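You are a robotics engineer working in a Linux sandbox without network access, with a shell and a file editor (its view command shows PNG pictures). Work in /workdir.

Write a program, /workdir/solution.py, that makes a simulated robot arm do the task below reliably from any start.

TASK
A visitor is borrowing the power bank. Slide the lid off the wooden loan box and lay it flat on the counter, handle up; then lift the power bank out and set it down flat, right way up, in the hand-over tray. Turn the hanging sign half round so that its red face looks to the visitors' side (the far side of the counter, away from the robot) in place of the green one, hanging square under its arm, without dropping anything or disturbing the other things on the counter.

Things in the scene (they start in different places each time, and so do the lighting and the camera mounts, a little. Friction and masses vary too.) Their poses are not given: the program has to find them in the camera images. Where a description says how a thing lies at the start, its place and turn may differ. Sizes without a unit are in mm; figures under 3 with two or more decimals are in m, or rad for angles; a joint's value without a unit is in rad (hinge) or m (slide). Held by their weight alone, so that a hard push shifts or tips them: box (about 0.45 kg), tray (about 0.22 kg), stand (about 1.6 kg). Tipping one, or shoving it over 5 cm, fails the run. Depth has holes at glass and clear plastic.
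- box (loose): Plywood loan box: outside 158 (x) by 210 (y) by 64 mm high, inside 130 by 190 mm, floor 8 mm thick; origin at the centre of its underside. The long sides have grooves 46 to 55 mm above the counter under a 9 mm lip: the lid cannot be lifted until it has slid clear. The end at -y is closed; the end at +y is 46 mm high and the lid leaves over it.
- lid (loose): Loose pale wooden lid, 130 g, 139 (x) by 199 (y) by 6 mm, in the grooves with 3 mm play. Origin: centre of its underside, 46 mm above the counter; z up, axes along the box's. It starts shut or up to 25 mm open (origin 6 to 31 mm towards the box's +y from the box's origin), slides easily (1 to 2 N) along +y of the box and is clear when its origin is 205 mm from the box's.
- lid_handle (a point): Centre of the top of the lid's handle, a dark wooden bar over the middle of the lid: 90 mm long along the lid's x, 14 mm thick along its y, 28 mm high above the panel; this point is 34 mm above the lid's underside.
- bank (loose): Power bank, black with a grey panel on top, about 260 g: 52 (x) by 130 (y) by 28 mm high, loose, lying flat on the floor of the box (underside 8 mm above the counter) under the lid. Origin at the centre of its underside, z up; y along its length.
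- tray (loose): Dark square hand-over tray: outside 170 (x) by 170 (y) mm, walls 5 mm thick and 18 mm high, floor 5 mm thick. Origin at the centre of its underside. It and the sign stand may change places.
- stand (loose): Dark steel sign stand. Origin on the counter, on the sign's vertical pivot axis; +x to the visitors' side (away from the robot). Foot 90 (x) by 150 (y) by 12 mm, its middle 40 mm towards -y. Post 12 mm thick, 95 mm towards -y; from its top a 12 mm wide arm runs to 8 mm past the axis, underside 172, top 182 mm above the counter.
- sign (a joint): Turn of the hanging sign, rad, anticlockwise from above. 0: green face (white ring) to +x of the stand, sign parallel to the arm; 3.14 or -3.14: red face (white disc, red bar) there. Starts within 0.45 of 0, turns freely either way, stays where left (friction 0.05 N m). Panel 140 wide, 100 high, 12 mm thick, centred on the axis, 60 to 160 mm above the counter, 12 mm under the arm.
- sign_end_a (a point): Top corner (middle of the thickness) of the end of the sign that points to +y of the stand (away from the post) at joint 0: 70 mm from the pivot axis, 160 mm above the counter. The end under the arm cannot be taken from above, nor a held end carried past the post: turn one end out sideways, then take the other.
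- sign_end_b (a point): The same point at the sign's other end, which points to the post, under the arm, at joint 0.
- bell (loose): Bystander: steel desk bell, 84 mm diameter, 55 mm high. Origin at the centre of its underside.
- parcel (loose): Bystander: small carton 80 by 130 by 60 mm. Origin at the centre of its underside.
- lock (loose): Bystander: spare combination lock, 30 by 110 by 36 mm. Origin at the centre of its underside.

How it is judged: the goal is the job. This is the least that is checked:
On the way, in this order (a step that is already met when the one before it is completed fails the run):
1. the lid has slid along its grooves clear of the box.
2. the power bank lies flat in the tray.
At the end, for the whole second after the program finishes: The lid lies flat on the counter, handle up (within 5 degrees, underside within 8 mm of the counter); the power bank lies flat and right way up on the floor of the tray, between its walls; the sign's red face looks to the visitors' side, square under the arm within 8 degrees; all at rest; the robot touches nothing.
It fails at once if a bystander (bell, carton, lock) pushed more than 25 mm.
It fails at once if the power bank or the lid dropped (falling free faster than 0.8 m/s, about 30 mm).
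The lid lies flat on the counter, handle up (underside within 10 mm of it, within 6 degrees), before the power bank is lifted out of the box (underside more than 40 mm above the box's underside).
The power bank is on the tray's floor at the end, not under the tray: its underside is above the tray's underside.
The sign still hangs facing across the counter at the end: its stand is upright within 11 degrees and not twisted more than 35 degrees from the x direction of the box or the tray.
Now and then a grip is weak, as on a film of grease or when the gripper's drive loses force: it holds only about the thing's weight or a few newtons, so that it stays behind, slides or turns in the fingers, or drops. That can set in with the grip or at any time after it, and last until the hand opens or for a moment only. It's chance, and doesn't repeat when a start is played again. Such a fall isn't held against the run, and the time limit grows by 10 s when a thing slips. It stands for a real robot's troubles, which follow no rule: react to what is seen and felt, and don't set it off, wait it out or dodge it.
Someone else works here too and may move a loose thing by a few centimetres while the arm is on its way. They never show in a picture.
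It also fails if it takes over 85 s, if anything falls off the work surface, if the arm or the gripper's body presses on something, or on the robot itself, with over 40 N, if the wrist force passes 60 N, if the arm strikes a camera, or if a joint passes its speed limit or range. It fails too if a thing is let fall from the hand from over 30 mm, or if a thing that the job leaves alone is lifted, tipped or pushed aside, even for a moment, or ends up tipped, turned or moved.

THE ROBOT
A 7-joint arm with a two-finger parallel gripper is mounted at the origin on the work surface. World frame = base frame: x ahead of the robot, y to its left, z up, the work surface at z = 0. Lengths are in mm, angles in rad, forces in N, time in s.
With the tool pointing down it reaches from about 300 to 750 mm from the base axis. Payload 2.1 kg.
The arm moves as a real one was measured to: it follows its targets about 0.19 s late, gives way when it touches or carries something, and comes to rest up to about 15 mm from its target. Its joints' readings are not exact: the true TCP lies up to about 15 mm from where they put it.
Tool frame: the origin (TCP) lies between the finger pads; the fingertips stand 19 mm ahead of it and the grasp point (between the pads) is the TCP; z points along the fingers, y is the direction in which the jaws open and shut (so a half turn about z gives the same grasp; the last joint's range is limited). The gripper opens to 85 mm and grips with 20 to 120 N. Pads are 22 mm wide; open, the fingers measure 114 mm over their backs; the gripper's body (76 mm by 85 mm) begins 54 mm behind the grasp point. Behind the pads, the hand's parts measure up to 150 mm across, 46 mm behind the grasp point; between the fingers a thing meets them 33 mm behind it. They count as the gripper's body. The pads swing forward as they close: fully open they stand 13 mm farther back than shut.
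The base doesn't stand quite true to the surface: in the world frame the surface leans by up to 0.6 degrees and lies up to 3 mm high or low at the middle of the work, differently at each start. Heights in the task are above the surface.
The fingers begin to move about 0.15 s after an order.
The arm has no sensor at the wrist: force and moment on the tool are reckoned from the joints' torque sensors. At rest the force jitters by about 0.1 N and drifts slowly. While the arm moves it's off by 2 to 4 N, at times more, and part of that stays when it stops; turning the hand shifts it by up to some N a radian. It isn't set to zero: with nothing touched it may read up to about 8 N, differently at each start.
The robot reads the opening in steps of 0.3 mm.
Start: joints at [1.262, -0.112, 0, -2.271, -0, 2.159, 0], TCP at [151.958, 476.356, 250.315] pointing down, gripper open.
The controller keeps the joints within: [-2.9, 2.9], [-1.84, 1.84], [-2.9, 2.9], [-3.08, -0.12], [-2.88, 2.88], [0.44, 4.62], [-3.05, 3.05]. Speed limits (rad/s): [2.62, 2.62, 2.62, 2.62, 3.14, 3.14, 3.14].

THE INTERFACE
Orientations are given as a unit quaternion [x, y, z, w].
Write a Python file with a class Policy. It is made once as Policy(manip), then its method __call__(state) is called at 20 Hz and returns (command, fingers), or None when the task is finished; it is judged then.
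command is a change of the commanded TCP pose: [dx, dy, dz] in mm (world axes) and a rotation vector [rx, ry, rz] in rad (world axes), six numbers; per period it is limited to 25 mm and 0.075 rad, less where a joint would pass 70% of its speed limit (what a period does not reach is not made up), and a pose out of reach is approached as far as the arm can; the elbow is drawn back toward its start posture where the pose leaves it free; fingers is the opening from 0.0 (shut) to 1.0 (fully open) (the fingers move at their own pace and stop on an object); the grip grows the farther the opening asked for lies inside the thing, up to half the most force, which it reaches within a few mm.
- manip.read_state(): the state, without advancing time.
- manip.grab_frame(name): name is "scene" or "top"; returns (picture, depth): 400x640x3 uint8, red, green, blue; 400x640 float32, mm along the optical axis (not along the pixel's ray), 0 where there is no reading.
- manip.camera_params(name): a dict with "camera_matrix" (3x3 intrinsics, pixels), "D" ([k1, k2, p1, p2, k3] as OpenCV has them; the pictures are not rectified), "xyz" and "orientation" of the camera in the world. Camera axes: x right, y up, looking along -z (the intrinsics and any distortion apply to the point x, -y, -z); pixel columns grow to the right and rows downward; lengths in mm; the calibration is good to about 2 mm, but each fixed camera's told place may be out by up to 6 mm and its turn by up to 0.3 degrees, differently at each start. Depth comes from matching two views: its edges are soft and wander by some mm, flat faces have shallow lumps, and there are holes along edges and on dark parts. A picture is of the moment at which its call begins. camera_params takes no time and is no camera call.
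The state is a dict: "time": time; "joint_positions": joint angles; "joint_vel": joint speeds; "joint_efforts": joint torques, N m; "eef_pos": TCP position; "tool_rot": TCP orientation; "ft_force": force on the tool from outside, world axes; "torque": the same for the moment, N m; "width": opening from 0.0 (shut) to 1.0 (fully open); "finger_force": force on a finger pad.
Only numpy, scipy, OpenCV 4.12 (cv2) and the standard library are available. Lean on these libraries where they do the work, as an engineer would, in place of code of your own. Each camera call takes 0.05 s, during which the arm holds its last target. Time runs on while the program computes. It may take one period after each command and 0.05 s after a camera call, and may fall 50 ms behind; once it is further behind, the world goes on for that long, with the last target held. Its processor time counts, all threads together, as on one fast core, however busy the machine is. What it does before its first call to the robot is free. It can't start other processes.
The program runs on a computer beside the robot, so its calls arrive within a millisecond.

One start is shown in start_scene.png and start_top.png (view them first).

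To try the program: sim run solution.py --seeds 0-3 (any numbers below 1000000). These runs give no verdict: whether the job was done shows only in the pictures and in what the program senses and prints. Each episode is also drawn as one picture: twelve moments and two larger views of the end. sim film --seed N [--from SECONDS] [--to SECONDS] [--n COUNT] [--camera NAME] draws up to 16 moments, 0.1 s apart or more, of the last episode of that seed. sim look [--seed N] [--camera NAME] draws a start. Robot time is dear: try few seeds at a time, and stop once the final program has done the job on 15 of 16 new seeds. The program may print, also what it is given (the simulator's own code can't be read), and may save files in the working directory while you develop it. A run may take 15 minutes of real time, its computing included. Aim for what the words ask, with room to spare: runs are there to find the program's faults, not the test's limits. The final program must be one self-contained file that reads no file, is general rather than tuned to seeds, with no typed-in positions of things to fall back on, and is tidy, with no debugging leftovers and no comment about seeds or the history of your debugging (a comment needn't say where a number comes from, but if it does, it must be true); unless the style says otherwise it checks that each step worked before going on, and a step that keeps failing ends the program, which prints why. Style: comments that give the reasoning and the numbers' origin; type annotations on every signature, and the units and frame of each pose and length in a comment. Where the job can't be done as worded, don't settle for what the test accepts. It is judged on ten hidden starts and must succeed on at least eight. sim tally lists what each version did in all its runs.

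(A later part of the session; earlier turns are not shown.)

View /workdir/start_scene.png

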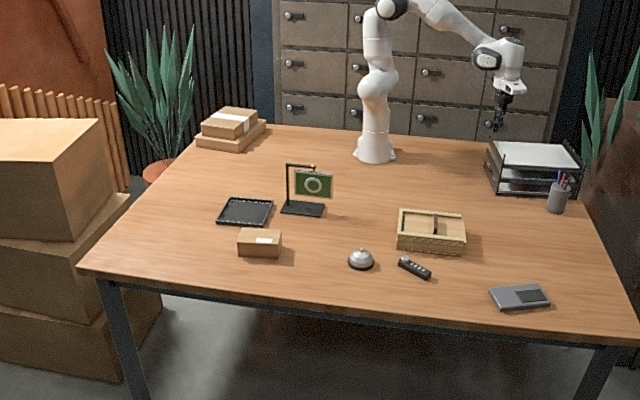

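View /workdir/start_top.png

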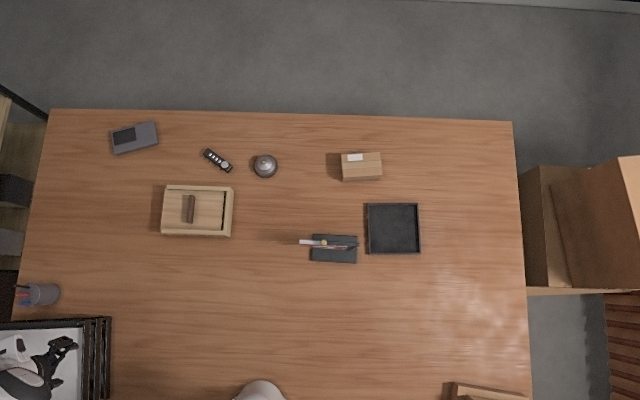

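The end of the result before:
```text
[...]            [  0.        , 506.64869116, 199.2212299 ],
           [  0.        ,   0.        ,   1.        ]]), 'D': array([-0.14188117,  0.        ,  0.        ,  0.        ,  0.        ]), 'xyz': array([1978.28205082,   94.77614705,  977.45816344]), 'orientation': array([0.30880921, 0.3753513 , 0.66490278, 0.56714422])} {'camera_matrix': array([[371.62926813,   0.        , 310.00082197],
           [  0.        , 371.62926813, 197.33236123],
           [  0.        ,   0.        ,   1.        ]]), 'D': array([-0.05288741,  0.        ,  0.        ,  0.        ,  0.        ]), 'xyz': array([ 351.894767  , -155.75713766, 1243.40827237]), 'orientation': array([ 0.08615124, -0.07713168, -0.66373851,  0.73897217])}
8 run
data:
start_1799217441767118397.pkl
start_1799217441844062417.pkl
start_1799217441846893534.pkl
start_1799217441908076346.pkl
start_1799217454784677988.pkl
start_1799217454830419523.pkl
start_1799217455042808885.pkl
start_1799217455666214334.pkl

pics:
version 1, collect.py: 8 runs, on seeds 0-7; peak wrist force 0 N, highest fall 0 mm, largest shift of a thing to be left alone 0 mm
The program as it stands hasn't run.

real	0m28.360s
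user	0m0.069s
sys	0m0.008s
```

```bash
cd /workdir; cat > view.py <<'E'
import numpy as np, pickle, glob, cv2
from scipy.spatial.transform import Rotation as R
fs=sorted(glob.glob('data/start*.pkl'))
def cloud(dep,p):
    K=p['camera_matrix'];u,v=np.meshgrid(np.arange(640.),np.arange(400.))
    n=cv2.undistortPoints(np.stack([u,v],-1).reshape(-1,1,2),K,p['D']).reshape(400,640,2)
    pc=np.stack([n[...,0],-n[...,1],-np.ones((400,640))],-1)*dep[...,None]
    return pc@R.from_quat(p['orientation']).as_matrix().T+p['xyz']
if __name__=='__main__':
  T=[];S=[]
  for f in fs:
    d=pickle.load(open(f,'rb'))
    T.append(cv2.resize(d['top'][0][0][100:340,60:500],None,fx=2,fy=2,interpolation=cv2.INTER_CUBIC))
    S.append(cv2.resize(d['scene'][0][0][100:340,120:560],None,fx=2,fy=2,interpolation=cv2.INTER_CUBIC))
  for n,A in(('T',T),('S',S)):
    cv2.imwrite(n+'.png',np.vstack([np.hstack(A[i:i+2]) for i in range(0,8,2)])[...,::-1])
  d=pickle.load(open(fs[0],'rb'))
  o=[]
  for n in('top','scene'):
    P=cloud(d[n][0][1],d[n+'_p'])
    im=cv2.applyColorMap(np.clip((P[...,2]+15)/100*255,0,255).astype('u1'),cv2.COLORMAP_TURBO); im[d[n][0][1]==0]=0
    o.append(cv2.resize(im,None,fx=2.5,fy=2.5,interpolation=0))
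  cv2.imwrite('D.png',np.vstack(o))
E
python3 view.py; python3 -c "import matplotlib"
```

View /workdir/T.png

View /workdir/S.png

View /workdir/D.png

```text
Traceback (most recent call last):
  File "<string>", line 1, in <module>
    import matplotlib
ModuleNotFoundError: No module named 'matplotlib'
```

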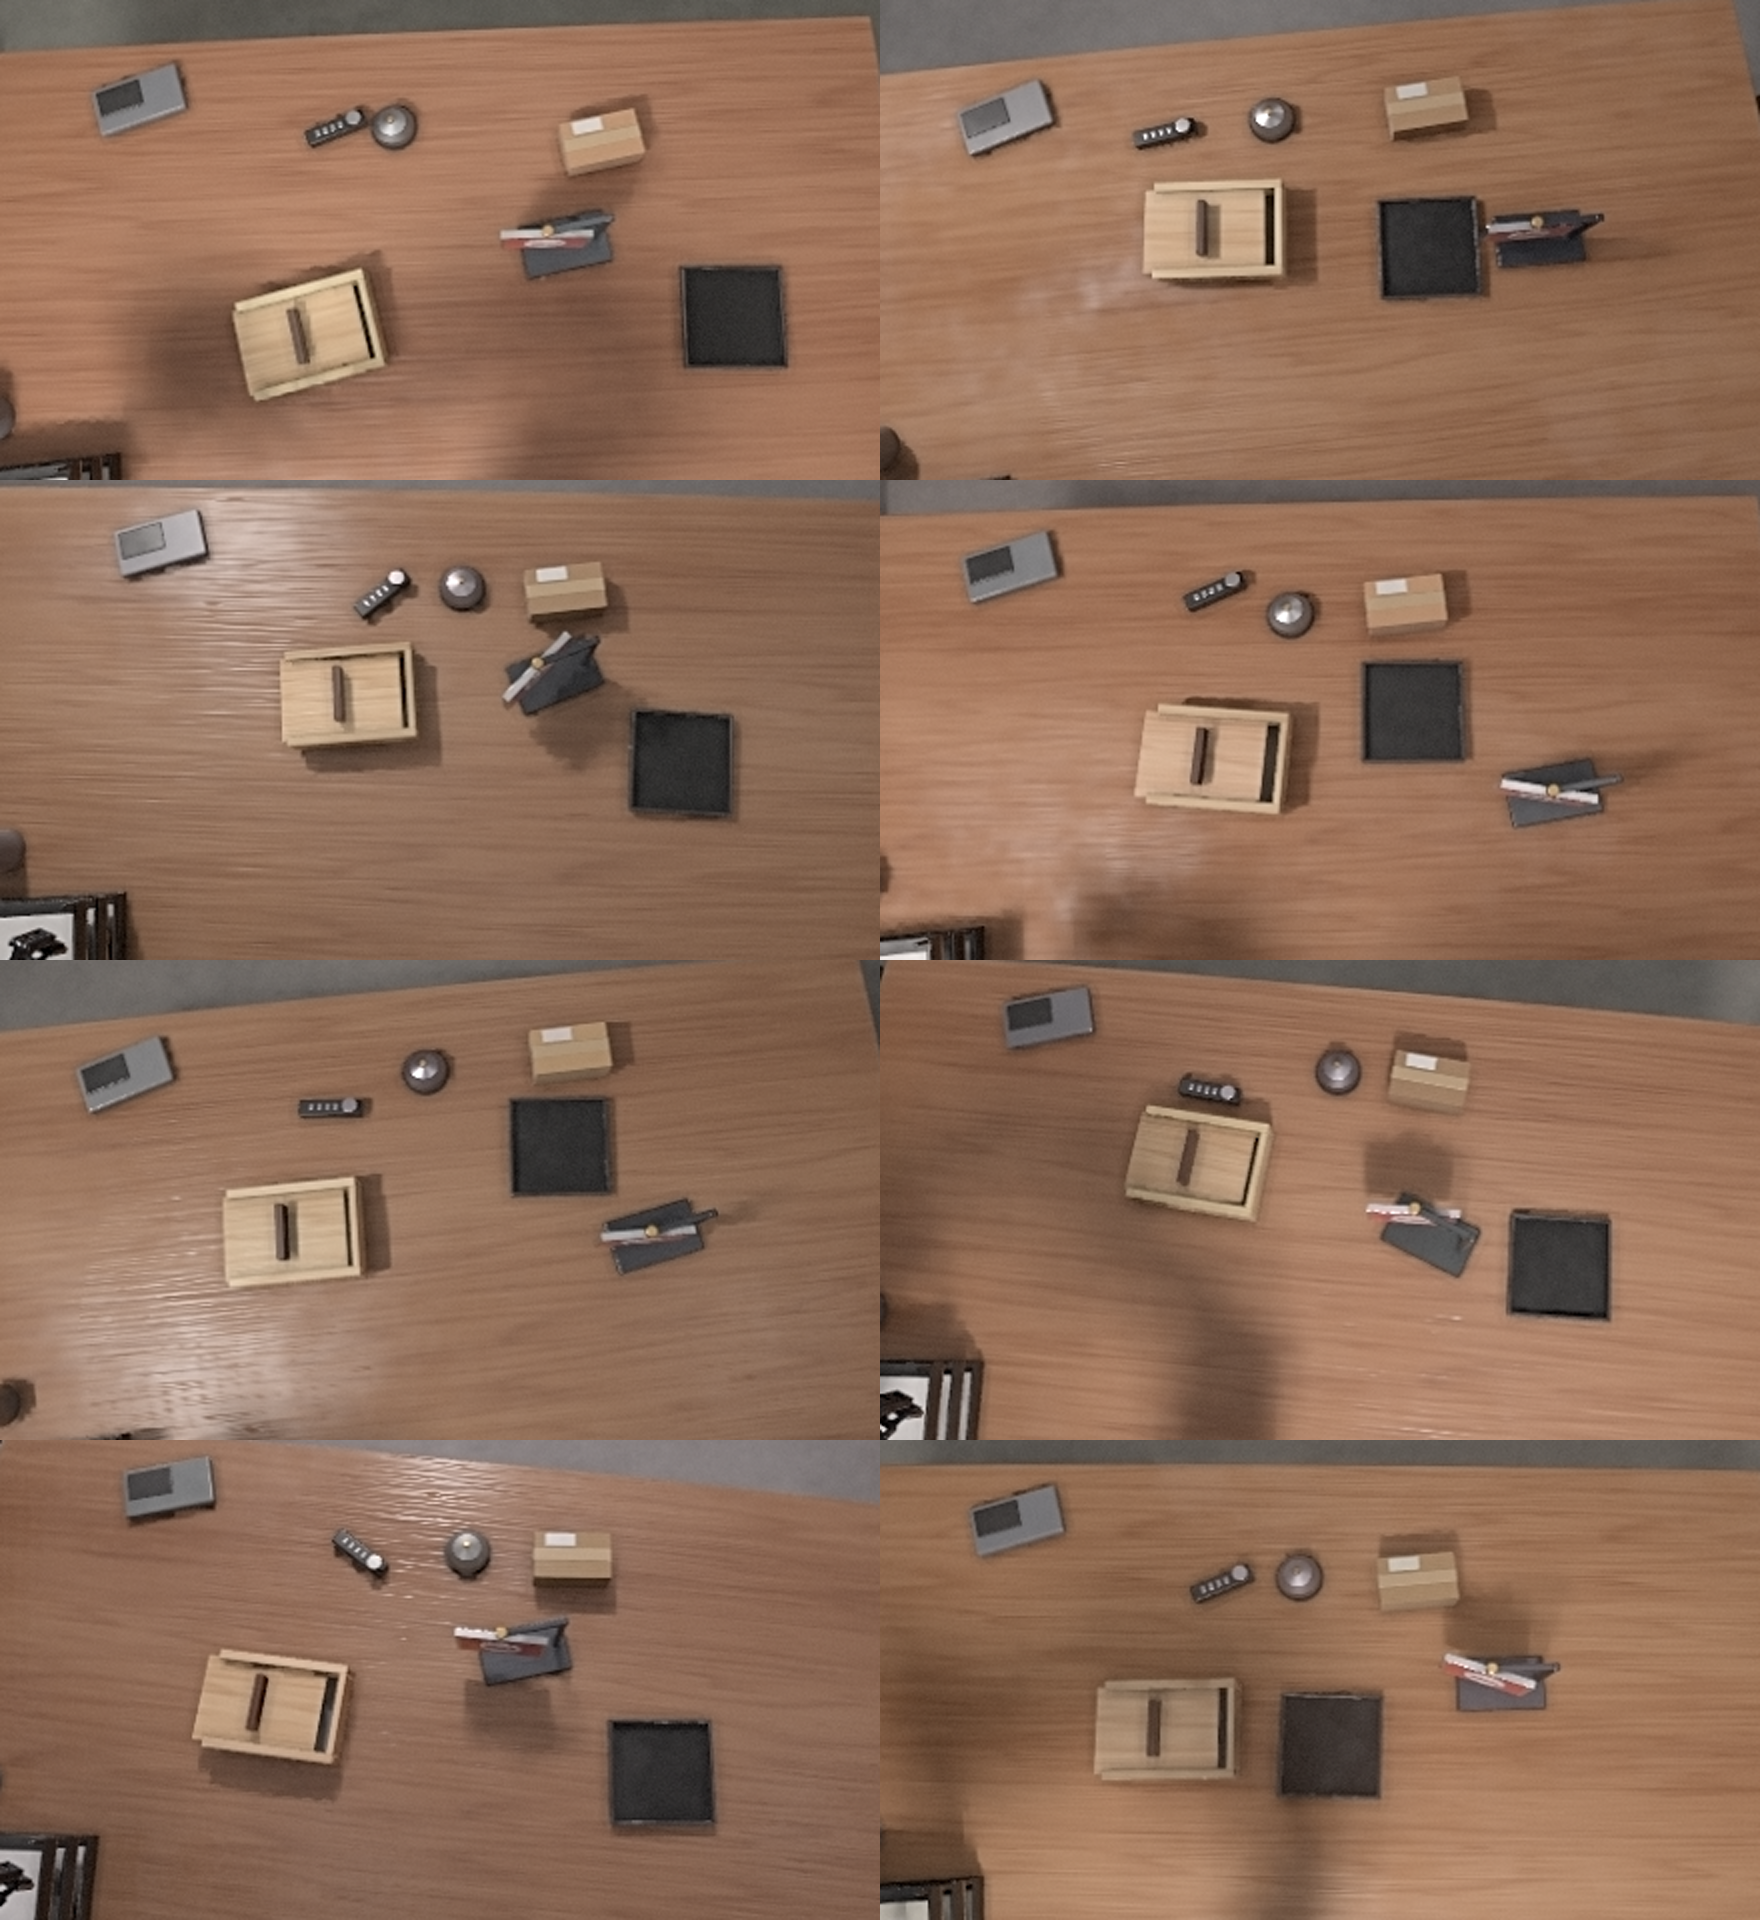

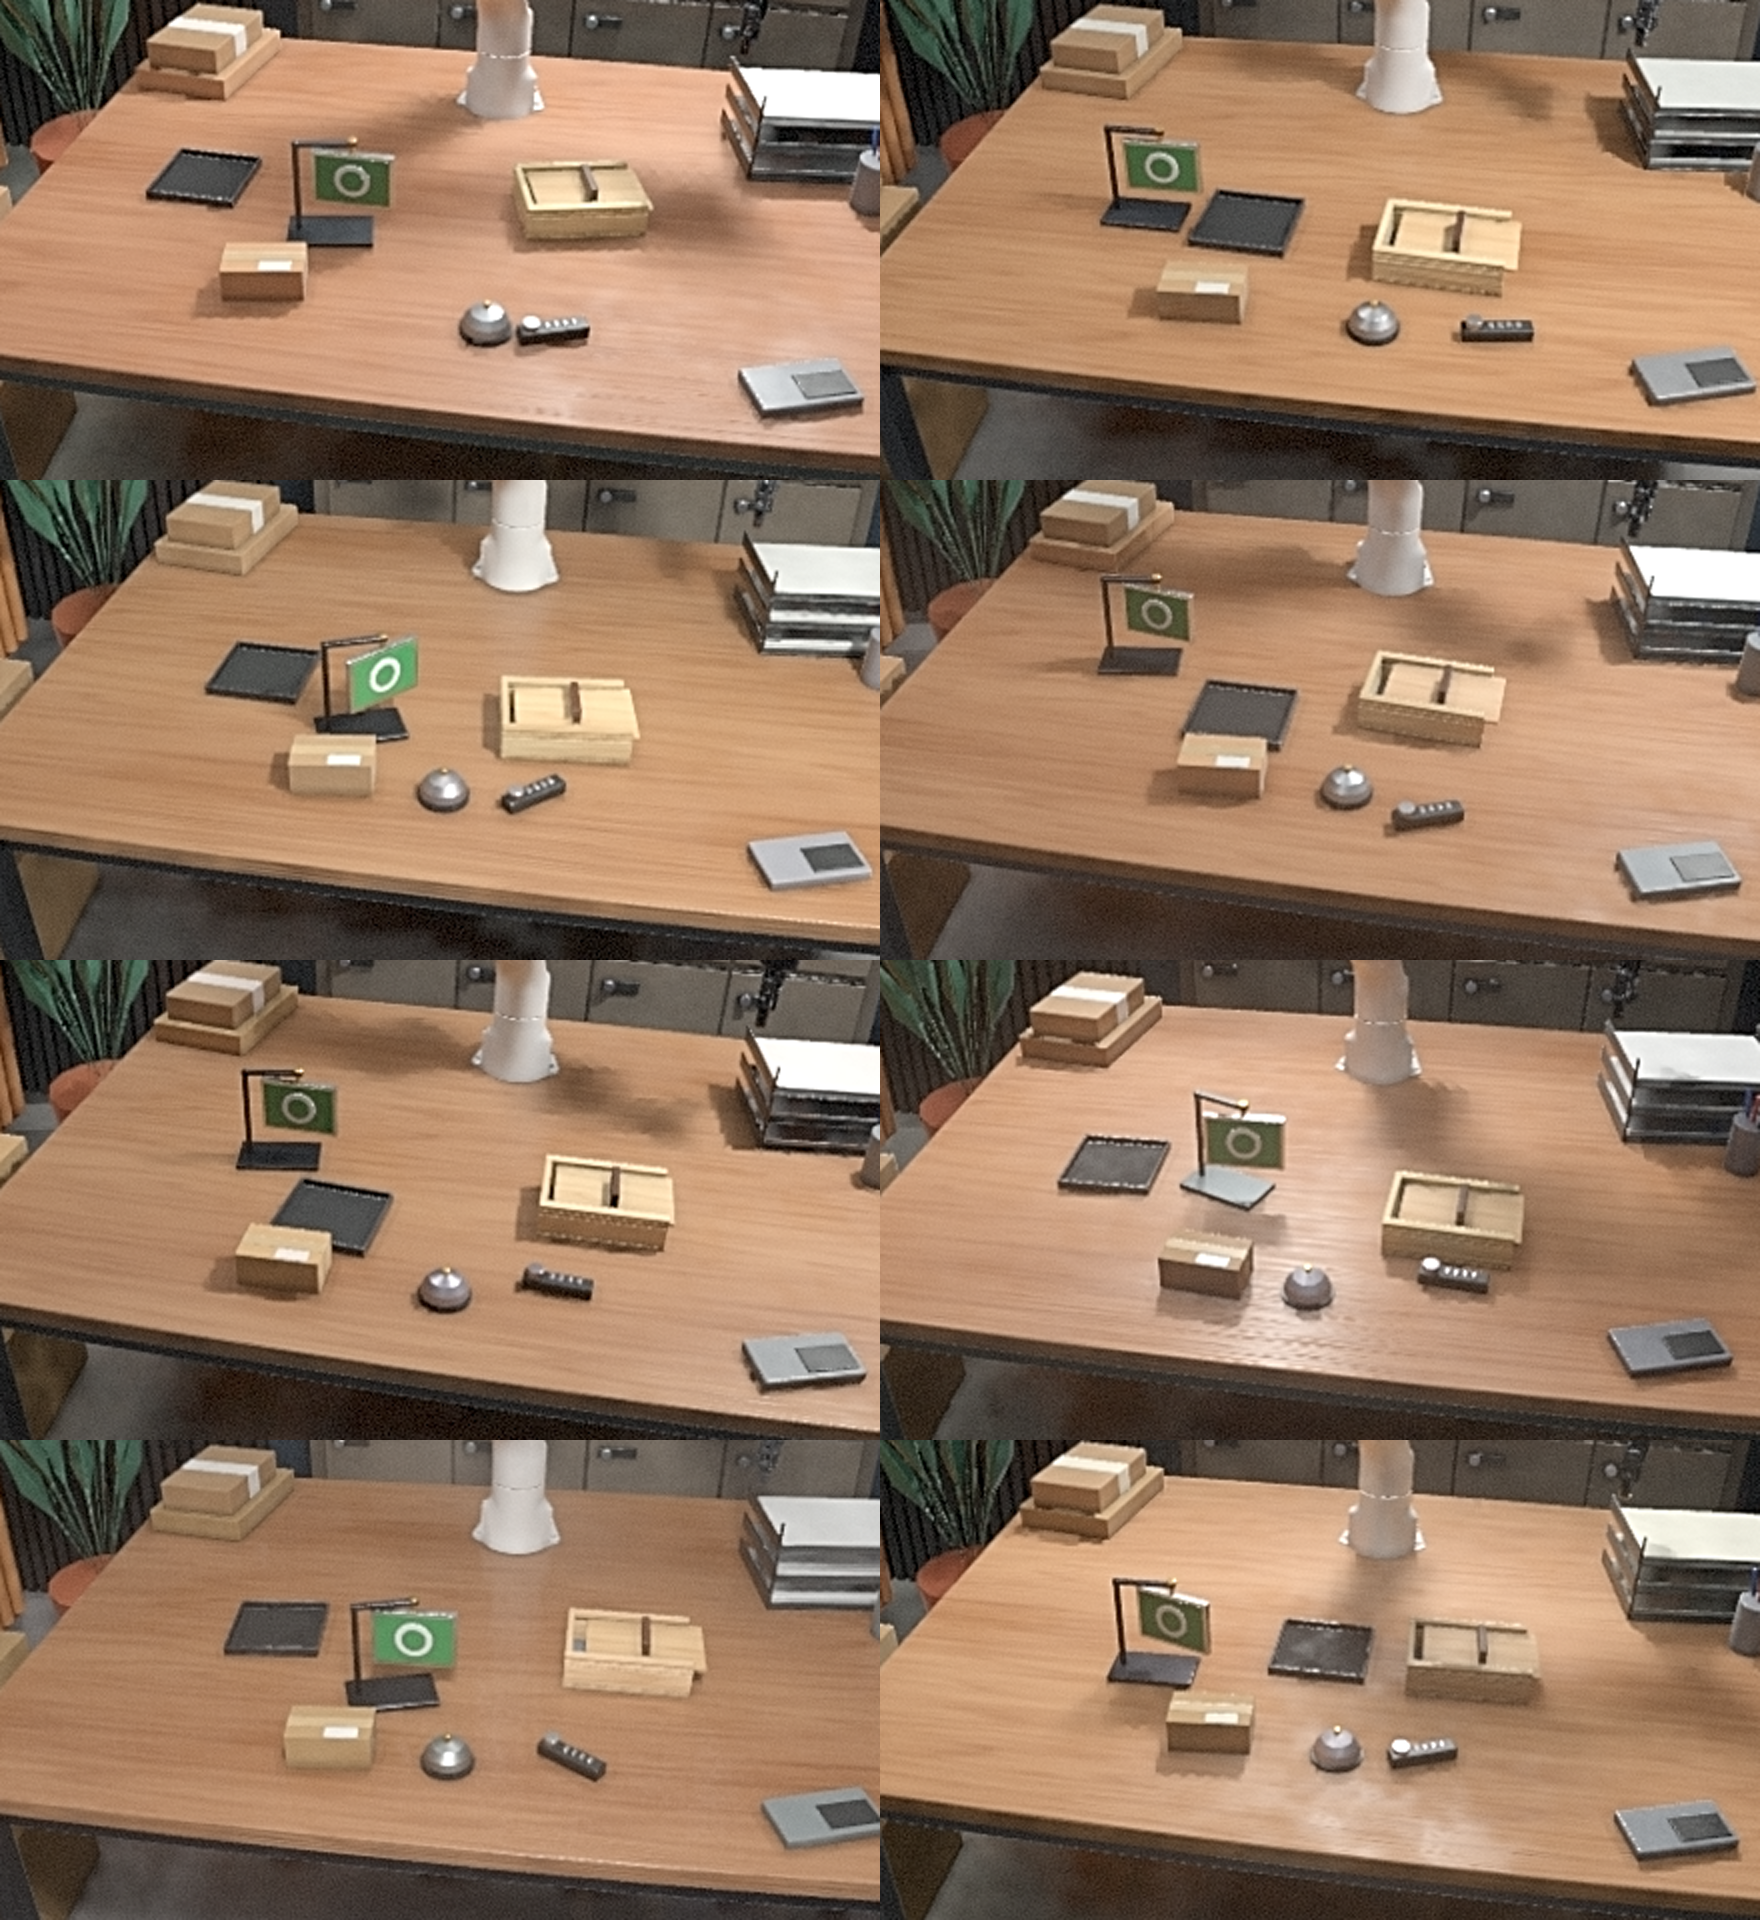

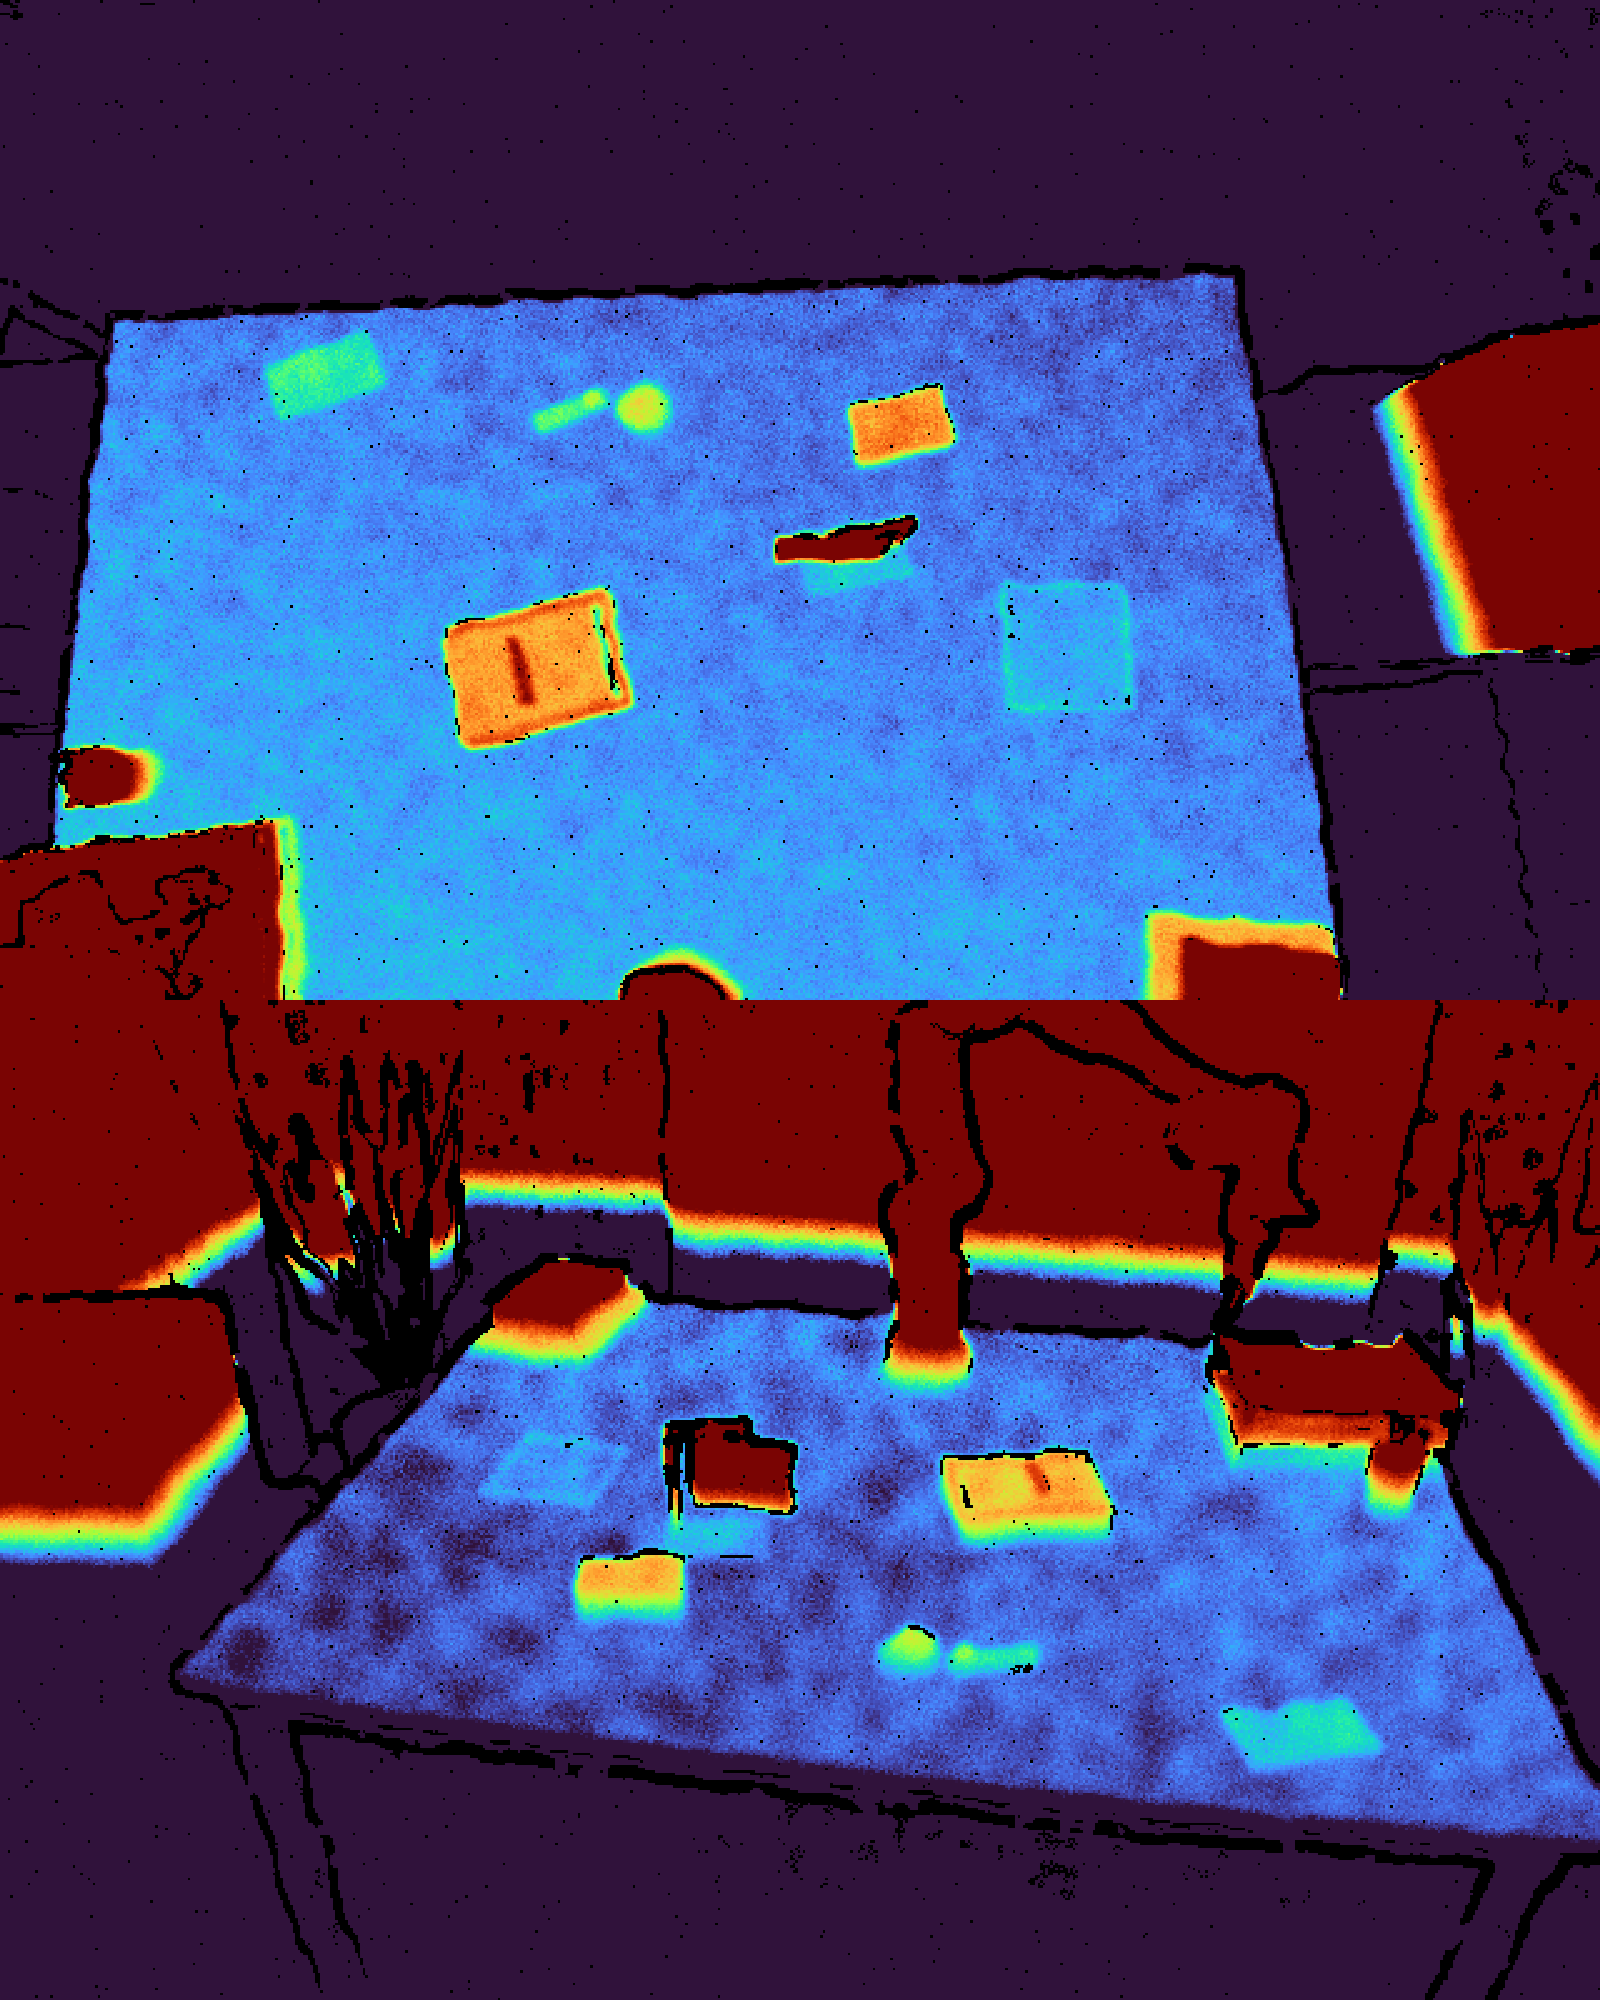

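```bash
cd /workdir; cat > zoom.py <<'E'
from view import *
rows=[]
for i,(u0,v0) in ((2,(190,95)),(7,(160,175)),(5,(170,110))):
    d=pickle.load(open(fs[i],'rb'))
    v0={2:170,7:190,5:160}[i]
    im=d['top'][0][0][v0:v0+100,u0:u0+260]
    P=cloud(d['top'][0][1],d['top_p'])[v0:v0+100,u0:u0+260]
    h=cv2.applyColorMap(np.clip((P[...,2]+15)/210*255,0,255).astype('u1'),cv2.COLORMAP_TURBO); h[d['top'][0][1][v0:v0+100,u0:u0+260]==0]=0
    rows+= [cv2.resize(im[...,::-1],None,fx=6,fy=6,interpolation=0)]
    if i==2: rows+=[cv2.resize(h,None,fx=6,fy=6,interpolation=0)]
cv2.imwrite('Z.png',np.vstack(rows))
for f in fs:
    d=pickle.load(open(f,'rb'))
    for n in('top','scene'):
        P=cloud(d[n][0][1],d[n+'_p']).reshape(-1,3)
        m=(P[:,0]>200)&(P[:,0]<800)&(abs(P[:,1])<500)&(abs(P[:,2])<20)
        Q=P[m]
        for t in(20,8,5):
            A=np.c_[Q[:,0]-500,Q[:,1],np.ones(len(Q))]
            c=np.linalg.lstsq(A,Q[:,2],rcond=None)[0]; r=Q[:,2]-A@c; Q=Q[abs(r)<t]
        a,b=d[n][0][1],d[n][1][1]; ok=m.reshape(400,640)&(b>0)
        print(n,np.round(np.degrees(c[:2]),2),c[2].round(1),r.std().round(2),'temporal',((a-b)[ok].std()/1.41).round(2),(d[n][0][0].astype(float)-d[n][1][0])[ok].std().round(1),end=' | ')
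    print()
E
python3 zoom.py
```

View /workdir/Z.png

```text
top [-0.55  0.23] 2.8 2.97 temporal 2.73 2.1 | scene [-0.31  0.14] -2.9 3.42 temporal 5.7 3.3 | 
top [0.31 0.38] 5.4 3.06 temporal 2.68 2.1 | scene [0.27 0.59] -4.3 3.64 temporal 5.67 3.4 | 
top [ 0.57 -0.11] -5.4 3.12 temporal 2.79 2.2 | scene [ 0.71 -0.01] -4.3 3.63 temporal 5.89 3.4 | 
top [-0.04  0.34] 10.8 2.99 temporal 2.6 2.1 | scene [-0.05  0.4 ] 13.7 3.33 temporal 5.03 3.3 | 
top [0.04 0.48] -3.2 3.07 temporal 2.72 2.1 | scene [0.07 0.28] 4.9 3.76 temporal 5.45 3.5 | 
top [-0.38 -0.17] -5.4 3.07 temporal 2.82 2.1 | scene [-0.4 -0. ] 11.0 3.61 temporal 5.47 3.2 | 
top [0.48 0.37] 1.3 3.1 temporal 2.69 2.3 | scene [0.08 0.54] 7.6 3.6 temporal 5.48 3.7 | 
top [-0.31 -0.18] 2.2 3.1 temporal 2.72 2.1 | scene [-0.32  0.11] 3.5 3.54 temporal 5.42 3.4 |
```

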